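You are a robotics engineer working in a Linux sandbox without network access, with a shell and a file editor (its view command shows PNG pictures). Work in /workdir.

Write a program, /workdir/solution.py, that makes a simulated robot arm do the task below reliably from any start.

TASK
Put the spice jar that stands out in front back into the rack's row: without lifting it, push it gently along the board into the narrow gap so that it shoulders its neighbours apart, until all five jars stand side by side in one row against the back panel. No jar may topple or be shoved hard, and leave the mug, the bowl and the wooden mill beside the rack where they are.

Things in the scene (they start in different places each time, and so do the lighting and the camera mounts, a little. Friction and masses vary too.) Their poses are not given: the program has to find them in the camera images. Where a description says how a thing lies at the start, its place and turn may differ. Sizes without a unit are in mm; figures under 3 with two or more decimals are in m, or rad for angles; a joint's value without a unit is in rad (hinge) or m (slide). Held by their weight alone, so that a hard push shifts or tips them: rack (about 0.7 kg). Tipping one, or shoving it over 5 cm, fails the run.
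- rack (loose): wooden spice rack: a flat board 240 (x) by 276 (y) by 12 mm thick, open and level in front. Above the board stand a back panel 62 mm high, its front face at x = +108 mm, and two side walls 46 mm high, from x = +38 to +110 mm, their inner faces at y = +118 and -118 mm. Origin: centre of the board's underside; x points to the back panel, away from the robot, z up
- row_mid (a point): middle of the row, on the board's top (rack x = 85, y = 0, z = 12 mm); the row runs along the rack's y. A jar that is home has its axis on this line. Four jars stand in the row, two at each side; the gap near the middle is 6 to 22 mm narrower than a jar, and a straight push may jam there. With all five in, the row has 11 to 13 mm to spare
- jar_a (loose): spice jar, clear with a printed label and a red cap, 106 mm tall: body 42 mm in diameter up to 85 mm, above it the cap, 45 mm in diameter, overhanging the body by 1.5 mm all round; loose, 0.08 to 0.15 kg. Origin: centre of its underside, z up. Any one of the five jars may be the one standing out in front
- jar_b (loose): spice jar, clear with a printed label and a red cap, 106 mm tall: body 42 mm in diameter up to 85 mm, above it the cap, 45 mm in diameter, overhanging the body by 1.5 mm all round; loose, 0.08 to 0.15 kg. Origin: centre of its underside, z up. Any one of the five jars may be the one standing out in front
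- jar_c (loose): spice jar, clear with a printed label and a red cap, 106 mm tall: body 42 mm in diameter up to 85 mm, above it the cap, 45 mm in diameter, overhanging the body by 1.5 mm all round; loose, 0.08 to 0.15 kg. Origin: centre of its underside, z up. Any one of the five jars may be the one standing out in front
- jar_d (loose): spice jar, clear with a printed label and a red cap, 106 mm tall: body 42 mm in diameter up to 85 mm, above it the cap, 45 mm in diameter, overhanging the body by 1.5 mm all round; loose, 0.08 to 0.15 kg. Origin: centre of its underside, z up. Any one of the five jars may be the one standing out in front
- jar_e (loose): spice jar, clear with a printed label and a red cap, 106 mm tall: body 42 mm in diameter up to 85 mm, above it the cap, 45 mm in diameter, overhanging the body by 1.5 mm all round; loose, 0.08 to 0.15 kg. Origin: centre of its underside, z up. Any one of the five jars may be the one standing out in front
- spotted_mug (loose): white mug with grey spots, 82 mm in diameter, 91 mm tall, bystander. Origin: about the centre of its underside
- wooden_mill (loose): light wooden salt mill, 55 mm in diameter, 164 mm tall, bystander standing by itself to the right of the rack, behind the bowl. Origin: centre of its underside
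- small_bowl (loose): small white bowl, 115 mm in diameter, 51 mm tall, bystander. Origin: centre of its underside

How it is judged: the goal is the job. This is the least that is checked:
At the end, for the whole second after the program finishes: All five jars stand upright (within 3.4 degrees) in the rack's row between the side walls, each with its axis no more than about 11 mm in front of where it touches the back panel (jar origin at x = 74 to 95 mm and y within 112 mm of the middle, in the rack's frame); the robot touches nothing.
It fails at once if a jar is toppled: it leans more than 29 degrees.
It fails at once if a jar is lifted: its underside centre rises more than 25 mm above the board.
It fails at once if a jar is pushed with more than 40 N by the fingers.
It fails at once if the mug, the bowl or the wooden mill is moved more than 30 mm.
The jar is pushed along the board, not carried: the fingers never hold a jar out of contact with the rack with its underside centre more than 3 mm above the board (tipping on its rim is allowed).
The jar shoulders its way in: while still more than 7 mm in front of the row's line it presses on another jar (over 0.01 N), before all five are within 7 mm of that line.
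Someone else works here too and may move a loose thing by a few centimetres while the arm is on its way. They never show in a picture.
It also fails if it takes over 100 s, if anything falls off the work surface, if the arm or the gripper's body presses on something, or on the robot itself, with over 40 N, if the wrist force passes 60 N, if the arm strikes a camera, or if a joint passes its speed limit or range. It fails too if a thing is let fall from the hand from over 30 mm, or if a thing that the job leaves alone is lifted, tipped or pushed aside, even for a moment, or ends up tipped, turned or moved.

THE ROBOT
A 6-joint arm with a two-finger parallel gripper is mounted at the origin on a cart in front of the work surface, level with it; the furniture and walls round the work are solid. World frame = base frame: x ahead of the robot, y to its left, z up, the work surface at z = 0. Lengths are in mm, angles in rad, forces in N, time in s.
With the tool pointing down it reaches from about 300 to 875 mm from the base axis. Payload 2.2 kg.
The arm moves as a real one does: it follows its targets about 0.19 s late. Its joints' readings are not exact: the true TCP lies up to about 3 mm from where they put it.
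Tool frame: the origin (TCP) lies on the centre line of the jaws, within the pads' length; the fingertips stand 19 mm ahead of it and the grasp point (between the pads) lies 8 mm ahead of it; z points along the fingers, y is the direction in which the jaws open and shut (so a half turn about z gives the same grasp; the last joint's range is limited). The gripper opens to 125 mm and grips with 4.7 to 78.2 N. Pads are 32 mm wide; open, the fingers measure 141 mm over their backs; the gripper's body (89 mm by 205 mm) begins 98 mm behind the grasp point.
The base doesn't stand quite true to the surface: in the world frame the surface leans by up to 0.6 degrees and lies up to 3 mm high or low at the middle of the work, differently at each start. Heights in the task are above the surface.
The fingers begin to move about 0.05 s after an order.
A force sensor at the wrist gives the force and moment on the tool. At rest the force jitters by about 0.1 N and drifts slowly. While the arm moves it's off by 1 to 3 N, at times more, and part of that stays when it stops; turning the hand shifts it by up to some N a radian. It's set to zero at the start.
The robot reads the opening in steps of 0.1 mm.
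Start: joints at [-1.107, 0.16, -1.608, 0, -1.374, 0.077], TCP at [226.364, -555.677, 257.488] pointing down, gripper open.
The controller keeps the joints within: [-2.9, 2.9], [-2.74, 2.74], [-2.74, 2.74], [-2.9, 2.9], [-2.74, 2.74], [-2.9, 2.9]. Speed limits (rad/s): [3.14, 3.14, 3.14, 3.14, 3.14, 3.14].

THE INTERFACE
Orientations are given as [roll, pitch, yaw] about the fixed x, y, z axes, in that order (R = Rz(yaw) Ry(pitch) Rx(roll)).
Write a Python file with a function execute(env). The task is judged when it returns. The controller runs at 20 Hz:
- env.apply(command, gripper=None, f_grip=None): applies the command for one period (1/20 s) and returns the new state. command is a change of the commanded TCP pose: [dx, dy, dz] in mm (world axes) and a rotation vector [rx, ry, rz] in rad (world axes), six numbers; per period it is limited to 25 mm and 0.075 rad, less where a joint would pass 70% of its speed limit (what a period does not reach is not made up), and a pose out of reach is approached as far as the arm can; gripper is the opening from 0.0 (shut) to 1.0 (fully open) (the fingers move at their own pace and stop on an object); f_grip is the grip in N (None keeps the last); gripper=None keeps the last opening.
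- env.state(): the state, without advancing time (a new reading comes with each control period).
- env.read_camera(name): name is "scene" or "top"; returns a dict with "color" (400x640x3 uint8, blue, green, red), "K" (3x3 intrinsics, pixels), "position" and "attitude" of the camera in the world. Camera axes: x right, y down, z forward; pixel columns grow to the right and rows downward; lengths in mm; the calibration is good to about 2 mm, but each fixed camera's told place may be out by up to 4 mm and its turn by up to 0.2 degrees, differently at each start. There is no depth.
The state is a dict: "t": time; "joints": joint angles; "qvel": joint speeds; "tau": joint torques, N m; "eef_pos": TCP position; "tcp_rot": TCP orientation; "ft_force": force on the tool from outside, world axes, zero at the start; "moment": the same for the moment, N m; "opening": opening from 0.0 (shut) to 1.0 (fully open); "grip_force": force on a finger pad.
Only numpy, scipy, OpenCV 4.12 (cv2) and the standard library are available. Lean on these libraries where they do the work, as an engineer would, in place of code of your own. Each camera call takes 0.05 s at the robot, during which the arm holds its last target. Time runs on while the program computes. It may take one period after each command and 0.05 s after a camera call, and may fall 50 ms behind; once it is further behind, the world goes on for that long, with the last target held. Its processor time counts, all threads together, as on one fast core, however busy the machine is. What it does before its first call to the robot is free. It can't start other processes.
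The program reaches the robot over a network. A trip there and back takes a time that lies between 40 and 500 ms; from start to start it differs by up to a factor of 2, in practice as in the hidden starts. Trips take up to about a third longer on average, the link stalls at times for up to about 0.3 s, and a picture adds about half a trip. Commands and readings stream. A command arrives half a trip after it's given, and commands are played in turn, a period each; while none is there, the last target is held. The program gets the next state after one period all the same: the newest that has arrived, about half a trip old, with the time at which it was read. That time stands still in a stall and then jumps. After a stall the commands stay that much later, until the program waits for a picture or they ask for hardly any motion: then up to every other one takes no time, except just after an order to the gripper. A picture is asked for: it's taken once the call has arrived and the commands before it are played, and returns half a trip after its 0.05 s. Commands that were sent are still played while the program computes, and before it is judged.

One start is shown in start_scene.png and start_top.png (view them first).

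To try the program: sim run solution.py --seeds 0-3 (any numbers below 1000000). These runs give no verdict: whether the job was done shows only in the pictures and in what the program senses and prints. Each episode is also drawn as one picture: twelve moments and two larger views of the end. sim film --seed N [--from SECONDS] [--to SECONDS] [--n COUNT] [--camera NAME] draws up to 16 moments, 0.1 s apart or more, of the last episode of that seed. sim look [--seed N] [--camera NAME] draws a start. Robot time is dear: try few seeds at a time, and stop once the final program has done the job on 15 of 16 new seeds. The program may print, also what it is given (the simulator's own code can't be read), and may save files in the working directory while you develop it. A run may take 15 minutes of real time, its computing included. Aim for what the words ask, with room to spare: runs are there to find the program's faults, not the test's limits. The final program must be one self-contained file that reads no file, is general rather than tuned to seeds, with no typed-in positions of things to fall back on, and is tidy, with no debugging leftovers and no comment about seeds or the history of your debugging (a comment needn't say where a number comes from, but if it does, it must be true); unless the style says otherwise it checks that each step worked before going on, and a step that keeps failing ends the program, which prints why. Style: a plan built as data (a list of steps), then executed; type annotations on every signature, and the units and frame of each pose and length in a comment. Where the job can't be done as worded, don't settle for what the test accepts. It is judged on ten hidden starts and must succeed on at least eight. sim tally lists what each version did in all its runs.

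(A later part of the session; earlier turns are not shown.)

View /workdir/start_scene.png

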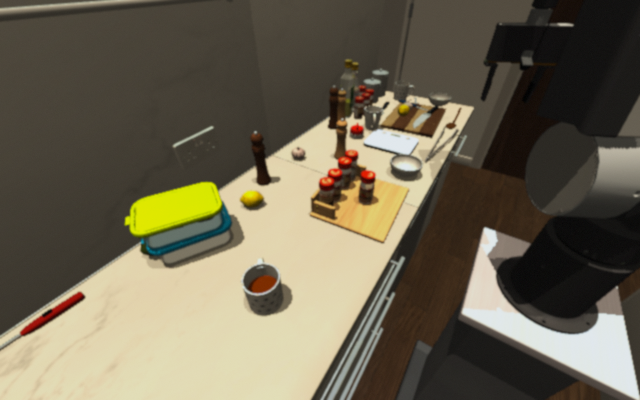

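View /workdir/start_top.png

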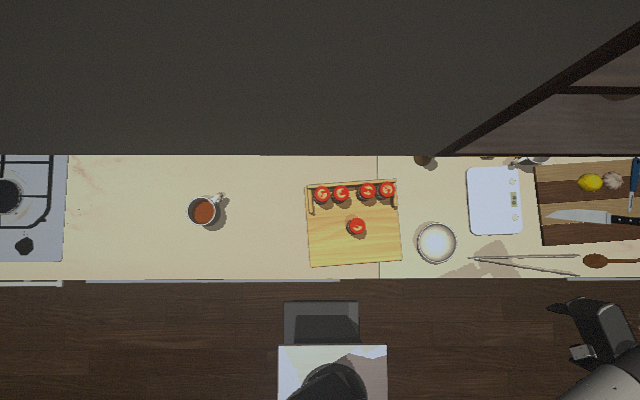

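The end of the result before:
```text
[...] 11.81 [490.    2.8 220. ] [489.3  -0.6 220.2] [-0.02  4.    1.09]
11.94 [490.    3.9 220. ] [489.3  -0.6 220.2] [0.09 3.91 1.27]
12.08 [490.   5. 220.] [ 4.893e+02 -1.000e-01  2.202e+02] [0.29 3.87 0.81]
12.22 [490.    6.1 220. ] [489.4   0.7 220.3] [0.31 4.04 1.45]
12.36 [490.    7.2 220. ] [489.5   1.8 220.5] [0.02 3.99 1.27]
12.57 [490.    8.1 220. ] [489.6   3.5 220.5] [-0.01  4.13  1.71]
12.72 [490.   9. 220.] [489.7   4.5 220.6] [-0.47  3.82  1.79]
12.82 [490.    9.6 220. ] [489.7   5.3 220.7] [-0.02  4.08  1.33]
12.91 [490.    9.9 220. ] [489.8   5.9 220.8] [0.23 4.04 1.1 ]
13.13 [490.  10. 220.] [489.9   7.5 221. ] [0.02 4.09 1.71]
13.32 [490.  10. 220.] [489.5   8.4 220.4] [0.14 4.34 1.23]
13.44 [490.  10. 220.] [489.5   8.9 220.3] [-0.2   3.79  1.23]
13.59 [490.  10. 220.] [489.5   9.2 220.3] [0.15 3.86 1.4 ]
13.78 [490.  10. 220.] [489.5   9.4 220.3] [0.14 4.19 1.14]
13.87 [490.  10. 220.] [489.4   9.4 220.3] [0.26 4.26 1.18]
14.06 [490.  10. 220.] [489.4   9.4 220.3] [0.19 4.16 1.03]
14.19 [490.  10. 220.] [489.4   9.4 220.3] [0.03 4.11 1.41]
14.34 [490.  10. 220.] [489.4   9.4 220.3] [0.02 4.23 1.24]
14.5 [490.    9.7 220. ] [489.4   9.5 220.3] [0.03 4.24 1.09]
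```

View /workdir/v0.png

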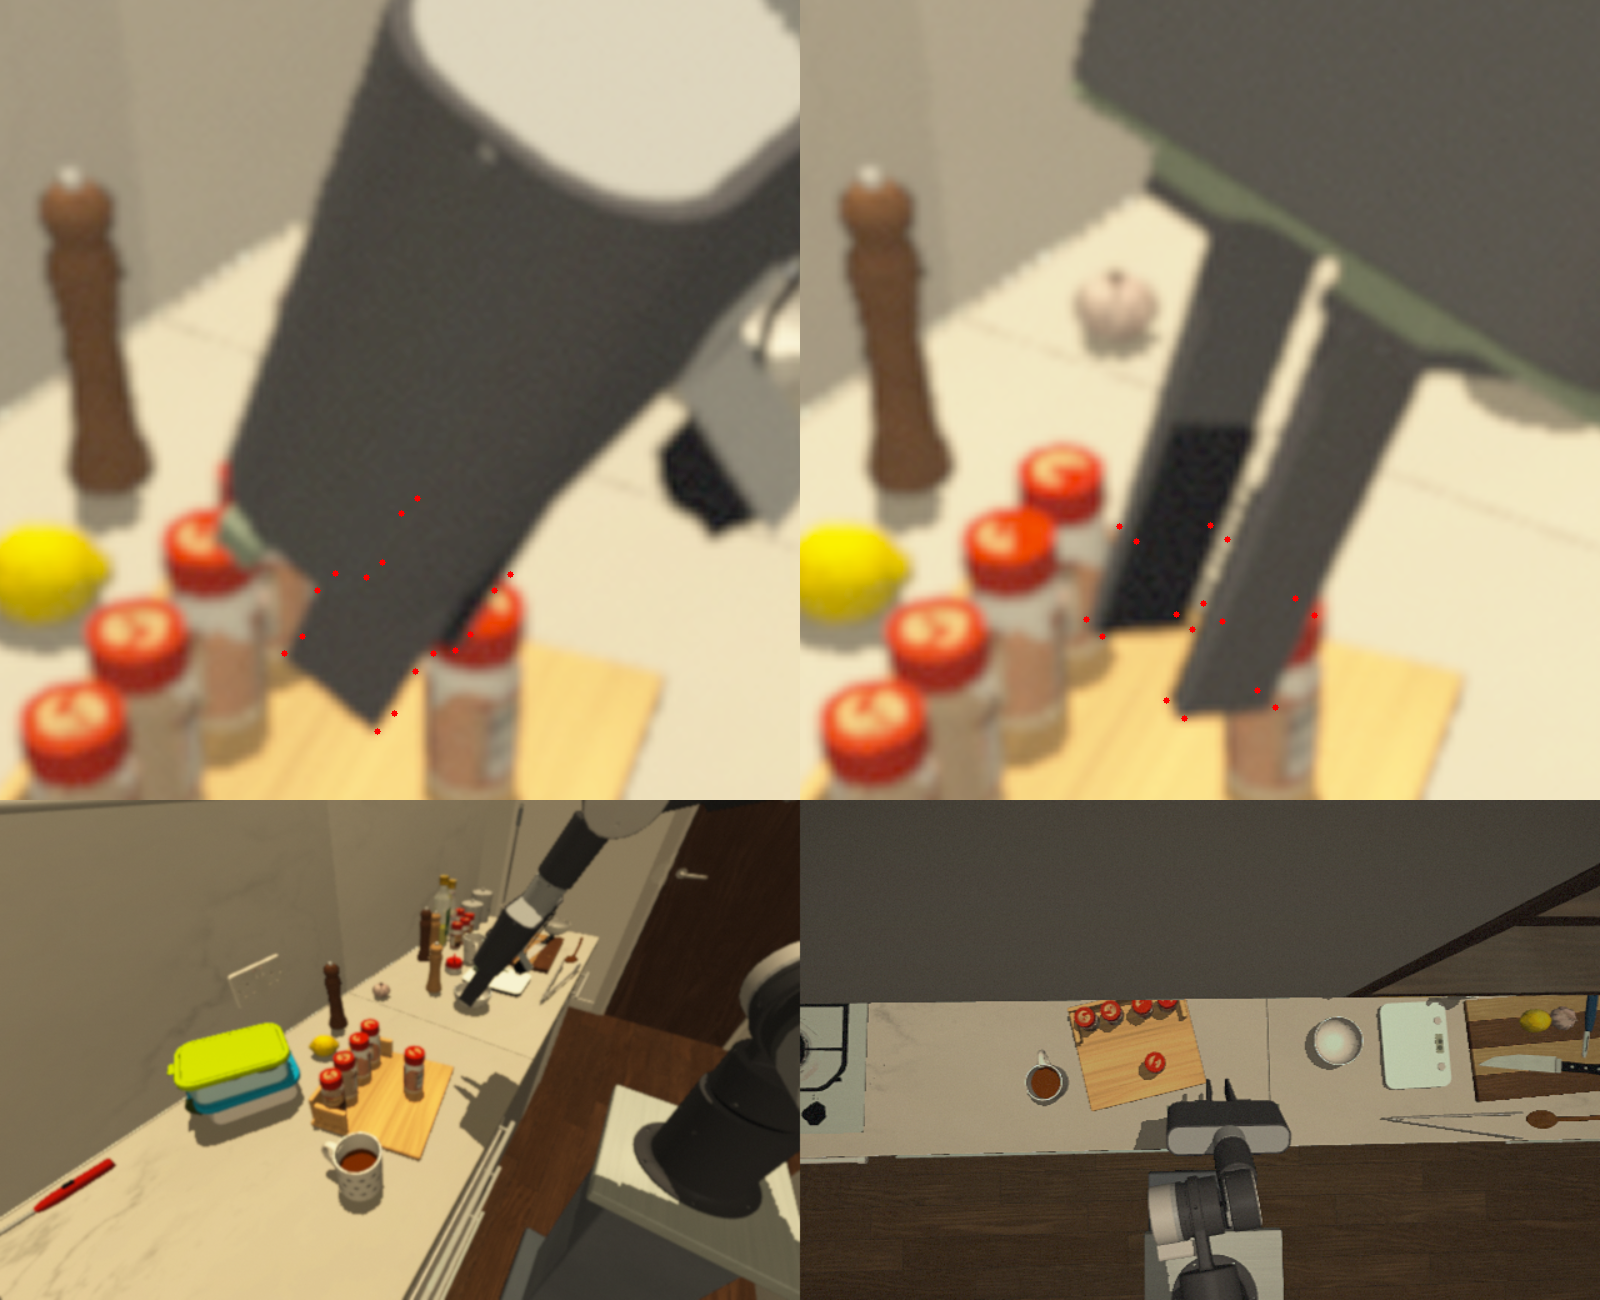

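```bash
cd /workdir; cat > solution.py <<'E'
"""Push the stray spice jar back into the rack's row.

The half-open fingers serve as a fork: their tips push low on the jar, which nests between
them and is never gripped. At the gap the jar is worked to one side and then to the other, so
that it shoulders its neighbours apart without wedging, and is then seated at the back panel.

Units: mm, rad, N, s. Frames: "world" is the robot's base frame; "rack" has its origin under
the middle of the board, x towards the back panel, y along the row to the left, z up.
"""
from dataclasses import dataclass
from typing import Any, Callable, NamedTuple, Optional, Sequence

import cv2
import numpy as np
from scipy import ndimage
from scipy.optimize import least_squares
from scipy.spatial.transform import Rotation
from scipy.special import expit

Array = np.ndarray

# Rack, mm, rack frame.
BOARD_HALF_X, BOARD_HALF_Y, BOARD_TOP = 120.0, 138.0, 12.0
WALL_FRONT_X, WALL_Y = 38.0, 118.0
ROW_X = 85.0
# Jar, mm; heights are above the work surface, with the jar on the board.
JARS = 5
BODY_R, CAP_R, LOGO_R = 21.0, 22.5, 15.0
CAP_BOTTOM, CAP_TOP = BOARD_TOP + 85.0, BOARD_TOP + 106.0

# Gripper, mm, tool frame.
MAX_OPENING = 125.0
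TIP_CORNER = np.array([15.0, 0.0, 19.0])  # midway between the fingertips' leading corners
FORK_WIDTH = 28.0                         # opening for pushing the stray jar
NARROW_WIDTH = 16.0                       # opening for nudging a jar that has its place
FORK_STIFF_N = 30.0                       # grip setting that holds the fingers at their opening

# Pushing.
PUSH_Z = BOARD_TOP + 21.0    # mm, world: low enough that the jar slides and does not tip
HOVER_Z = CAP_TOP + 35.0     # mm, world
STANDOFF = 30.0              # mm between fork and jar as the hand comes down
MOUTH_X = ROW_X - 46.0       # mm, rack: a jar here is just clear of the row
SPREAD_Y = 51.0              # mm, rack: how far out each neighbour is shouldered
SEAT_X = 86.0                # mm, rack: the jar meets the panel at 87
HOME_TOLERANCE = 5.0         # mm from the row's line
MAX_HEADING = 0.8            # rad between the fork and the rack's x
FREE_LIMIT_N, PUSH_LIMIT_N = 12.0, 6.0

PERIOD = 0.05                # s
LAST_START = 75.0            # s: no new round begins after this
MAX_ROUNDS = 5


class StepFailed(Exception):
    """A step's check did not pass; the message says why."""


def direction(angle: float) -> Array:
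    """Unit vector in the plane at `angle` (rad) from x."""
    return np.array([np.cos(angle), np.sin(angle)])


class Rack(NamedTuple):
    """Pose of the rack in the world frame: x, y in mm, yaw in rad."""
    x: float
    y: float
    yaw: float

    def axes(self) -> Array:
        """Rows: the rack's x and y axes in the world frame."""
        return np.array([direction(self.yaw), direction(self.yaw + np.pi / 2)])

    def to_world(self, points: Array) -> Array:
        """Plane points (..., 2), mm, from the rack frame to the world frame."""
        return np.asarray(points) @ self.axes() + (self.x, self.y)

    def to_rack(self, points: Array) -> Array:
        """Plane points (..., 2), mm, from the world frame to the rack frame."""
        return (np.asarray(points) - (self.x, self.y)) @ self.axes().T


# ------------------------------------------------------------------------------ perception

class View:
    """One picture with its camera model, as colour ratios that shadows hardly change."""

    def __init__(self, shot: dict) -> None:
        self.intrinsics = np.asarray(shot["K"], float)
        self.position = np.asarray(shot["position"], float)  # mm, world
        self.rotation = Rotation.from_euler("xyz", shot["attitude"]).as_matrix()
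        blue, green, red = cv2.split(shot["color"].astype(np.float32))
        self.cap = np.clip(((red - green) / (red + 10) - 0.33) / 0.25, 0, 1)
        self.wood = (red - blue) / (red + 10)
        # Broad dark grey areas are the wall cabinet and the arm, which hide what is behind.
        dark = (cv2.blur(red, (3, 3)) < 105) & (cv2.blur(self.wood, (3, 3)) < 0.33)
        dark = cv2.morphologyEx(dark.astype(np.uint8), cv2.MORPH_OPEN, np.ones((13, 13)))
        self.clear = 1 - cv2.dilate(dark, np.ones((5, 5))).astype(np.float32)

    def project(self, points: Array, z: float) -> Array:
        """Pixels (..., 2) of world plane points (..., 2) at height z, all in mm."""
        spatial = np.concatenate([points, np.full_like(points[..., :1], z)], axis=-1)
        image = (spatial - self.position) @ self.rotation @ self.intrinsics.T
        return image[..., :2] / image[..., 2:]

    def on_plane(self, pixels: Array, z: float) -> Array:
        """World points (n, 2), mm, where the rays of pixels (n, 2) reach height z (mm)."""
        rays = np.c_[pixels, np.ones(len(pixels))] @ np.linalg.inv(self.intrinsics).T
        rays = rays @ self.rotation.T
        return self.position[:2] + rays[:, :2] / rays[:, 2:] * (z - self.position[2])

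    def sample(self, layer: Array, points: Array, z: float) -> Array:
        """Values of an image layer at world plane points (..., 2) at height z, all in mm."""
        pixels = self.project(points, z)
        return ndimage.map_coordinates(layer, [pixels[..., 1], pixels[..., 0]], order=1)


def detect_caps(top: View, scene: View) -> Array:
    """Rough world positions (5, 2), mm, of the five best red rings at cap height."""
    cell = 3.0  # mm; the grid covers the counter within the arm's reach (world frame)
    grid = np.stack(np.meshgrid(np.arange(300, 860, cell), np.arange(-450, 500, cell),
                                indexing="ij"), axis=-1)
    radius = cell * np.hypot(*np.mgrid[-8:9, -8:9])
    ring = ((radius > LOGO_R) & (radius < CAP_R - 1)).astype(np.float32)

    def on_ring(view: View, layer: Array, z: float) -> Array:
        return cv2.filter2D(view.sample(layer, grid, z), -1, ring / ring.sum())

    side = (on_ring(scene, scene.cap, CAP_TOP - 2) + on_ring(scene, scene.cap, CAP_BOTTOM + 6)) / 2
    weight = 2 * on_ring(top, top.clear, CAP_TOP)
    score = (side + 2 * on_ring(top, top.cap * top.clear, CAP_TOP)) / (1 + weight)
    rank = score * (1 + 0.2 * weight)  # caps that both cameras see are placed first
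    caps = []
    for _ in range(JARS):
        best = np.unravel_index(np.argmax(rank), rank.shape)
        if score[best] < 0.45:
            raise StepFailed(f"only {len(caps)} of the {JARS} caps can be seen")
        caps.append(grid[best])
        rank[np.linalg.norm(grid - grid[best], axis=-1) < 1.75 * CAP_R] = 0
    return np.array(caps)


def cap_misfit(view: View, near: Array) -> Callable[[Array], Array]:
    """Per-pixel difference between the picture and caps drawn at given world positions.

    Only the pixels around the positions `near` (n, 2; mm, world) are compared.
    """
    middle = (CAP_BOTTOM + CAP_TOP) / 2
    pixel_mm = np.linalg.norm(view.position - [*near.mean(0), middle]) / view.intrinsics[0, 0]
    region = np.zeros(view.cap.shape, np.uint8)
    for u, v in view.project(near, middle):
        cv2.circle(region, (round(u), round(v)), round(36 / pixel_mm), 1, -1)
    rows, cols = np.nonzero(region * view.clear)
    pixels = np.c_[cols, rows].astype(float)
    entry = view.on_plane(pixels, CAP_TOP)
    span = view.on_plane(pixels, CAP_BOTTOM) - entry
    span_sq = (span ** 2).sum(1) + 1e-9
    seen, softness = view.cap[rows, cols], 0.35 * pixel_mm

    def misfit(centres: Array) -> Array:
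        offset = centres[:, None] - entry
        along = np.clip((offset * span).sum(2) / span_sq, 0, 1)
        ray_gap = np.linalg.norm(offset - along[..., None] * span, axis=2).min(0)
        logo_gap = np.linalg.norm(offset, axis=2).min(0)
        drawn = expit((CAP_R - ray_gap) / softness)
        return (drawn - seen) * expit((logo_gap - LOGO_R) / softness)

    return misfit


def fit_caps(top: View, scene: View, rough: Array) -> Array:
    """Cap positions (5, 2), mm, world as the top camera has it, fitted to both pictures."""
    from_top, from_scene = cap_misfit(top, rough), cap_misfit(scene, rough)

    def misfit(values: Array) -> Array:
        caps, disagreement = values[:-2].reshape(-1, 2), values[-2:]
        return np.r_[from_top(caps), 0.5 * from_scene(caps + disagreement), 0.02 * disagreement]

    fit = least_squares(misfit, np.r_[rough.ravel(), 0, 0], x_scale=3.0, ftol=1e-3, max_nfev=20)
    return fit.x[:-2].reshape(-1, 2)


def track_cap(top: View, expected: Array) -> Array:
    """World position (mm) of the cap near `expected` (mm, world), from the top picture."""
    cap = expected
    for _ in range(2):
        misfit = cap_misfit(top, cap[None])
        cap = least_squares(lambda c: np.r_[misfit(c[None]), 0.01 * (c - expected)], cap,
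                            x_scale=3.0, ftol=1e-3, max_nfev=15).x
    ring = cap + (LOGO_R + CAP_R) / 2 * direction(np.linspace(0, 2 * np.pi, 36, False)).T
    if top.sample(top.cap, ring, CAP_TOP).mean() < 0.5:
        raise StepFailed("the jar is not where it was expected")
    return cap


def rack_from_row(caps: Array) -> Rack:
    """Rough rack pose from the four best-aligned of the caps (5, 2; mm, world)."""
    rows = [np.delete(caps, i, axis=0) for i in range(JARS)]
    row = min(rows, key=lambda r: np.linalg.svd(r - r.mean(0))[1][1])
    normal = np.linalg.svd(row - row.mean(0))[2][1]
    yaw = float(np.arctan(normal[1] / normal[0]))
    turned = Rack(0.0, 0.0, yaw)
    local = turned.to_rack(caps)
    ends = local[np.abs(local[:, 0] - np.median(local[:, 0])) < CAP_R, 1]
    origin = turned.to_world([np.median(local[:, 0]) - ROW_X, (ends.min() + ends.max()) / 2])
    return Rack(*origin, yaw)


def fit_rack(top: View, guess: Rack) -> Rack:
    """Rack pose from the board's front and side edges in the top picture, near `guess`."""
    sides = np.arange(-BOARD_HALF_X + 6, WALL_FRONT_X - 8, 4.0)
    front = np.arange(-BOARD_HALF_Y + 6, BOARD_HALF_Y - 5, 4.0)
    # Each row: a point on an edge and the outward normal there (mm, rack).
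    edges = np.array([(-BOARD_HALF_X, y, -1, 0) for y in front]
                     + [(x, s * BOARD_HALF_Y, 0, s) for s in (-1, 1) for x in sides])
    points, normals = edges[:, :2], edges[:, 2:]
    rack = guess
    for reach in (22.0, 9.0):  # mm searched to either side of the edge
        steps = np.arange(-reach, reach, 0.25)
        starts, outward = rack.to_world(points), normals @ rack.axes()
        lines = starts[:, None] + steps[:, None] * outward[:, None]
        # Where the camera sees the board's side, the outline is its lower edge.
        lower = ((top.position[:2] - starts) * outward).sum(1) > 0
        wood = np.where(lower[:, None], top.sample(top.wood, lines, 0.0),
                        top.sample(top.wood, lines, BOARD_TOP))
        drop = -ndimage.gaussian_filter1d(wood, 8, axis=1, order=1, mode="nearest")
        found = lines[np.arange(len(lines)), drop.argmax(1)]
        good = (drop.max(1) > 0.005) & (top.sample(top.clear, found, BOARD_TOP) > 0.5)

        def misfit(pose: Array) -> Array:
            gaps = ((Rack(*pose).to_rack(found) - points) * normals).sum(1)[good]
            return np.r_[gaps, (pose - guess) * (0.05, 0.05, 5.0)]

        fit = least_squares(misfit, rack, x_scale=(1, 1, 0.01), loss="soft_l1")
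        fit = least_squares(misfit, fit.x, x_scale=(1, 1, 0.01), loss="cauchy")
        rack = Rack(*fit.x)
    matched = np.sum(np.abs(fit.fun[:-3]) < 2.0)
    if matched < 0.5 * max(good.sum(), 0.3 * len(edges)):
        raise StepFailed("the rack's edges are not where they were expected")
    return rack


def locate(top: View, scene: View) -> tuple[Rack, Array]:
    """The rack's pose and the jars (5, 2; mm, rack), sorted from right to left."""
    caps = fit_caps(top, scene, detect_caps(top, scene))
    rack = fit_rack(top, rack_from_row(caps))
    jars = rack.to_rack(caps)
    if np.any(np.abs(jars) > (BOARD_HALF_X, BOARD_HALF_Y)):
        raise StepFailed("not all of the caps seen are over the board")
    return rack, jars[np.argsort(jars[:, 1])]


# ---------------------------------------------------------------------------------- motion

class Fork(NamedTuple):
    """Pose of the fork, world frame: its tips' midpoint in mm and its heading in rad."""
    x: float
    y: float
    z: float
    heading: float

    def tool_pose(self) -> tuple[Array, Rotation]:
        """TCP position (mm) and orientation, world frame.

        The fingers lean forward so that only their tips touch the jar: a little near the
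        base, where the elbow is folded, and more far out, to stay clear of the wall cabinet.
        """
        lean = np.interp(np.hypot(self.x, self.y), (400.0, 620.0), (0.17, 0.42))
        rotation = Rotation.from_euler("xyz", (np.pi, -lean, self.heading))
        return np.array(self[:3]) - rotation.apply(TIP_CORNER), rotation


PARK = Fork(330.0, -260.0, 230.0, -0.3)  # the arm hides the rack from neither camera here


class Arm:
    """Streams smooth fork moves to the robot and watches the wrist force."""

    def __init__(self, env: Any) -> None:
        self.env = env
        self.state = env.state()
        self.position = np.array(self.state["eef_pos"], float)  # commanded TCP, mm, world
        self.rotation = Rotation.from_euler("xyz", self.state["tcp_rot"])
        tip = self.position + self.rotation.apply(TIP_CORNER)
        self.fork = Fork(*tip, self.state["tcp_rot"][2])
        self.width = FORK_WIDTH  # commanded opening, mm
        self.force_zero = np.array(self.state["ft_force"], float)
        self.force = np.zeros(3)  # smoothed force since the last tare, N, world

    def command(self, fork: Fork) -> None:
        """Command `fork` for one period."""
        position, rotation = fork.tool_pose()
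        step = position - self.position
        turn = (rotation * self.rotation.inv()).as_rotvec()
        share = 1 / max(1.0, np.linalg.norm(step) / 18.0, np.linalg.norm(turn) / 0.04)
        self.state = self.env.apply(share * np.r_[step, turn],
                                    gripper=self.width / MAX_OPENING, f_grip=FORK_STIFF_N)
        self.position = self.position + share * step
        self.rotation = Rotation.from_rotvec(share * turn) * self.rotation
        self.fork = fork
        self.force += 0.4 * (self.state["ft_force"] - self.force_zero - self.force)

    def move(self, goal: Fork, speed: float, limit: float) -> None:
        """Move straight to `goal` at a mean `speed` (mm/s); fail above `limit` (N)."""
        start, change = np.array(self.fork), np.subtract(goal, self.fork)
        duration = max(np.linalg.norm(change[:3]) / speed, abs(change[3]) / 0.45, 0.3)
        for phase in np.linspace(0, np.pi, round(duration / PERIOD) + 1)[1:]:
            self.command(Fork(*(start + change * (1 - np.cos(phase)) / 2)))
            if np.linalg.norm(self.force) > limit:
                raise StepFailed(f"the hand met {np.linalg.norm(self.force):.1f} N")

    def settle(self) -> None:
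        """Hold the target until the readings show the arm at rest on it."""
        calm = 0
        for _ in range(round(3.0 / PERIOD)):
            before = self.state
            self.command(self.fork)
            if self.state["t"] > before["t"]:
                creep = np.linalg.norm(self.state["eef_pos"] - before["eef_pos"])
                error = np.linalg.norm(self.state["eef_pos"] - self.position)
                calm = calm + 1 if creep < 0.15 and error < 4.0 else 0
            if calm >= 4:
                return
        raise StepFailed("the arm does not come to rest on its target")

    def tare(self) -> None:
        """Take the present wrist force as zero."""
        self.force_zero = self.force_zero + self.force
        self.force = np.zeros(3)

    def look(self, camera: str) -> View:
        """Take a picture."""
        return View(self.env.read_camera(camera))


# ------------------------------------------------------------------------------- the steps

class Job:
    """What is known of the scene, and the actions that the plan is made of."""
    rack: Rack
    jars: Array     # (5, 2), mm, rack, as last surveyed
    stray: int      # index of the jar to be pushed
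    heading: float  # rad, rack: the fork's heading for the first push

    def __init__(self, env: Any) -> None:
        self.arm = Arm(env)
        self.offset = np.zeros(2)  # mm, world: a place as the arm has it minus as seen

    def behind(self, jar: Sequence[float], heading: float = 0.0, gap: float = 0.0,
               z: float = PUSH_Z) -> Fork:
        """The fork `gap` mm short of nesting a jar at `jar` (mm, rack), at world height z (mm).

        `heading` is in rad from the rack's x.
        """
        nest = np.sqrt(BODY_R ** 2 - (self.arm.width / 2) ** 2)
        yaw = self.rack.yaw + heading
        tip = self.rack.to_world(jar) + self.offset - (nest + gap) * direction(yaw)
        return Fork(*tip, z, yaw)

    def neighbours(self) -> tuple[float, float]:
        """Rack y (mm) of the jars to the right and to the left of the row's widest gap."""
        row = np.delete(self.jars[:, 1], self.stray)
        gap = int(np.argmax(np.diff(row)))
        return row[gap], row[gap + 1]

    def mouth(self) -> Array:
        """The place (mm, rack) just in front of the gap."""
        return np.array([max(MOUTH_X, self.jars[self.stray, 0]), np.mean(self.neighbours())])

    def check_unmoved(self) -> None:
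        """Fail if the rack or the stray jar has been moved since the survey."""
        top = self.arm.look("top")
        expected = self.rack.to_world(self.jars[self.stray])
        shift = np.linalg.norm(np.subtract(fit_rack(top, self.rack), self.rack)[:2])
        if self.jars[self.stray, 0] < MOUTH_X:  # deeper in, the cabinet may hide the cap
            shift = max(shift, np.linalg.norm(track_cap(top, expected) - expected))
        if shift > 5.0:
            raise StepFailed(f"the jar or the rack has been moved by {shift:.0f} mm")

    def park(self) -> None:
        """Back out of any contact, rise, and go where both cameras see the rack."""
        arm = self.arm
        if arm.fork.z < HOVER_Z:
            back = np.array(arm.fork[:2]) - 22.0 * direction(arm.fork.heading)
            arm.move(Fork(*back, arm.fork.z, arm.fork.heading), 30.0, np.inf)
            arm.move(arm.fork._replace(z=HOVER_Z), 110.0, np.inf)
        if arm.fork.z < PARK.z - 30.0:
            inward = np.array(arm.fork[:2]) * min(1.0, 480.0 / np.hypot(*arm.fork[:2]))
            arm.move(Fork(*inward, PARK.z, arm.fork.heading), 180.0, np.inf)
        arm.move(PARK, 200.0, np.inf)
        arm.settle()
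        arm.tare()

    def survey(self) -> None:
        """Find the rack and the jars, and pick the jar that stands furthest out."""
        self.rack, self.jars = locate(self.arm.look("top"), self.arm.look("scene"))
        self.stray = int(np.argmin(self.jars[:, 0]))
        print(f"rack at ({self.rack.x:.1f}, {self.rack.y:.1f}) mm, yaw {self.rack.yaw:.3f} rad;"
              f" jars in its frame: {self.jars.round(1).tolist()}")

    def hover(self) -> None:
        """Bring the fork above a spot behind the stray jar."""
        goal = self.behind(self.jars[self.stray], self.heading, STANDOFF, HOVER_Z)
        self.arm.move(goal._replace(z=PARK.z), 200.0, FREE_LIMIT_N)
        self.arm.move(goal, 120.0, FREE_LIMIT_N)
        self.arm.settle()
        self.arm.tare()
        self.check_unmoved()

    def lower(self) -> None:
        """Come down behind the jar to pushing height."""
        self.arm.move(self.arm.fork._replace(z=PUSH_Z), 60.0, PUSH_LIMIT_N)
        self.arm.settle()
        if np.linalg.norm(self.arm.force) > PUSH_LIMIT_N:
            raise StepFailed("the fork came down on something")
        self.arm.tare()
        self.check_unmoved()

    def push_to_mouth(self) -> None:
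        """Push the jar to the front of the gap and turn the fork square to the row."""
        arm, mouth = self.arm, self.mouth()
        arm.move(self.behind(self.jars[self.stray], self.heading, -4.0), 22.0, PUSH_LIMIT_N)
        arm.move(self.behind(mouth - (8.0, 0.0), self.heading), 28.0, PUSH_LIMIT_N)
        arm.move(self.behind(mouth - (6.0, 0.0)), 12.0, PUSH_LIMIT_N)
        arm.move(self.behind(mouth), 10.0, PUSH_LIMIT_N)
        arm.settle()
        arm.tare()
        # The nested jar ties the camera's frame to the arm's.
        top = arm.look("top")
        expected = self.rack.to_world(mouth)
        error = expected - track_cap(top, expected)
        if np.linalg.norm(error) > 14.0:
            raise StepFailed("the jar has slipped out of the fork")
        self.offset = self.offset + error
        self.rack = fit_rack(top, self.rack)

    def shoulder(self) -> None:
        """Work the jar into the gap, opening first the side with less to give."""
        near, far = sorted(self.neighbours(), key=abs, reverse=True)
        side = np.sign(near - far)
        path = []  # places of the jar, mm, rack
        for edge, other, way in ((near, far, side), (far, side * SPREAD_Y, -side)):
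            half_gap = abs(edge - other) / 2
            depth = np.sqrt(max((2 * CAP_R) ** 2 - half_gap ** 2, 12.0 ** 2))
            reach = np.sqrt((2 * BODY_R) ** 2 - depth ** 2)  # sideways, body against body
            path += [(ROW_X - depth, (edge + other) / 2), (ROW_X - depth, way * (SPREAD_Y - reach))]
        play = SPREAD_Y - 2 * BODY_R
        path += [(ROW_X - 8.0, 0.0), (ROW_X - 4.0, side * play), (ROW_X - 3.0, 0.0)]
        for place in path:
            self.arm.move(self.behind(place), 9.0, PUSH_LIMIT_N)
        self.arm.settle()

    def seat(self) -> None:
        """Push the jar from the middle of the opened gap to the back panel."""
        self.arm.move(self.behind((SEAT_X, 0.0)), 4.0, PUSH_LIMIT_N)
        self.arm.settle()

    def nudge(self) -> None:
        """Push a jar that has its place in the row straight to the back panel."""
        x, y = self.jars[self.stray]
        self.arm.move(self.behind((x, y), gap=6.0), 20.0, PUSH_LIMIT_N)
        self.arm.move(self.behind((SEAT_X, y)), 6.0, PUSH_LIMIT_N)
        self.arm.settle()


# -------------------------------------------------------------------------------- the plan

@dataclass(frozen=True)
class Step:
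    """An action of the plan; it raises StepFailed if its check does not pass."""
    name: str
    action: Callable[[Job], None]


SURVEY = [Step("park", Job.park), Step("survey", Job.survey)]
APPROACH = [Step("hover behind the jar", Job.hover), Step("lower the fork", Job.lower)]
INSERT = APPROACH + [Step("push to the gap", Job.push_to_mouth),
                     Step("shoulder in", Job.shoulder), Step("seat", Job.seat)]
NUDGE = APPROACH + [Step("nudge home", Job.nudge)]


def make_plan(job: Job) -> list[Step]:
    """The steps that the last survey calls for; none once all five jars are home."""
    jar = job.jars[job.stray]  # mm, rack
    if jar[0] > ROW_X - HOME_TOLERANCE:
        return []
    if jar[0] > ROW_X - 14.0:
        job.arm.width, job.heading = NARROW_WIDTH, 0.0
        return NUDGE
    way = job.mouth() - jar
    job.arm.width = FORK_WIDTH
    job.heading = float(np.clip(np.arctan2(way[1], way[0]), -MAX_HEADING, MAX_HEADING))
    return INSERT


def run(job: Job, steps: list[Step]) -> bool:
    """Carry out steps until one fails; say whether all of them worked."""
    for step in steps:
        try:
            step.action(job)
        except StepFailed as reason:
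            print(f"{job.arm.state['t']:5.1f} s  {step.name} failed: {reason}")
            return False
        print(f"{job.arm.state['t']:5.1f} s  {step.name}: done")
    return True


def execute(env: Any) -> None:
    """Survey, plan and push, until a survey shows all five jars in the row."""
    job = Job(env)
    for rounds_left in range(MAX_ROUNDS, -1, -1):
        if not run(job, SURVEY):
            continue
        plan = make_plan(job)
        if not plan:
            print("All five jars stand in the row.")
            return
        if rounds_left == 0 or job.arm.state["t"] > LAST_START:
            break
        run(job, plan)
    print("Giving up: out of time or tries after the failures above; the row is not complete.")
E
cat > t1.py <<'E'
import pickle,glob,cv2,numpy as np,time,sys
import solution as S
def draw(v,img,rack,jars):
    c=v.project(rack.to_world(np.array([[20.,0]])),50)[0].astype(int); x0,y0=max(c[0]-75,0),max(c[1]-60,0)
    im=cv2.resize(img[y0:y0+120,x0:x0+150],None,fx=4,fy=4,interpolation=cv2.INTER_CUBIC)
    f=lambda p,z:[((v.project(p,z)-(x0,y0)+.5)*4*16-8).astype(np.int32)]
    cv2.polylines(im,f(rack.to_world(np.array([[-120,-138],[120,-138],[120,138],[-120,138.]])),12),True,(255,0,0),1,cv2.LINE_AA,4)
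    for j in rack.to_world(jars): cv2.polylines(im,f(j+22.5*S.direction(np.linspace(0,6.28,30)).T,118),True,(0,255,0),1,cv2.LINE_AA,4)
    return im
if __name__=='__main__':
  rows=[]
  for f in sorted(glob.glob('d/g_*.pkl')):
    d=pickle.load(open(f,'rb'))
    for k in (0,1):
        t=time.process_time();top,sc=S.View(d['top'][k]),S.View(d['scene'][k])
        rough=S.detect_caps(top,sc)
        rack,j=S.locate(top,sc); print(np.round(rack,3),j.round(1).tolist(),round(time.process_time()-t,2))
    r=rack.to_rack(rough);print('  rough',r[np.argsort(r[:,1])].round().tolist())
    rows.append(np.hstack([draw(top,d['top'][1]['color'],rack,j),draw(sc,d['scene'][1]['color'],rack,j)]))
  cv2.imwrite('v0.png',np.vstack(rows))
E
OMP_NUM_THREADS=1 python3 t1.py
```

View /workdir/v0.png

```text
[5.77573e+02 1.74485e+02 2.24000e-01] [[82.4, -92.3], [83.4, -36.0], [-48.4, -33.0], [84.3, 33.9], [82.6, 91.1]] 0.41
[5.77563e+02 1.74489e+02 2.24000e-01] [[82.4, -92.3], [83.4, -36.0], [-48.4, -33.0], [84.3, 33.9], [82.7, 91.1]] 0.38
  rough [[82.0, -90.0], [83.0, -35.0], [-49.0, -32.0], [83.0, 33.0], [81.0, 92.0]]
[4.77969e+02 8.32900e+01 4.20000e-02] [[80.6, -91.3], [80.8, -36.8], [82.1, 34.8], [-73.2, 35.4], [79.5, 91.3]] 0.4
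[4.77936e+02 8.33370e+01 4.20000e-02] [[80.7, -91.3], [80.9, -36.9], [82.1, 34.8], [-73.1, 35.4], [79.6, 91.3]] 0.44
  rough [[79.0, -90.0], [82.0, -36.0], [82.0, 36.0], [-74.0, 37.0], [78.0, 90.0]]
[ 5.27944e+02  1.59040e+01 -2.44000e-01] [[84.6, -93.1], [-58.2, -74.5], [84.5, -43.0], [83.6, 40.6], [84.9, 93.1]] 0.69
[ 5.27936e+02  1.58950e+01 -2.44000e-01] [[84.5, -93.1], [-58.1, -74.5], [84.5, -42.9], [83.6, 40.7], [84.9, 93.1]] 0.64
  rough [[82.0, -92.0], [-59.0, -74.0], [82.0, -42.0], [83.0, 41.0], [83.0, 91.0]]
[ 5.79178e+02 -8.23700e+00 -2.05000e-01] [[84.4, -92.3], [82.5, -37.8], [-63.4, 0.0], [82.3, 38.4], [84.2, 92.1]] 0.51
[ 5.79184e+02 -8.22000e+00 -2.05000e-01] [[84.4, -92.3], [82.4, -37.8], [-63.4, -0.0], [82.3, 38.5], [84.1, 92.1]] 0.54
  rough [[83.0, -91.0], [81.0, -39.0], [-65.0, 1.0], [81.0, 37.0], [82.0, 93.0]]
```

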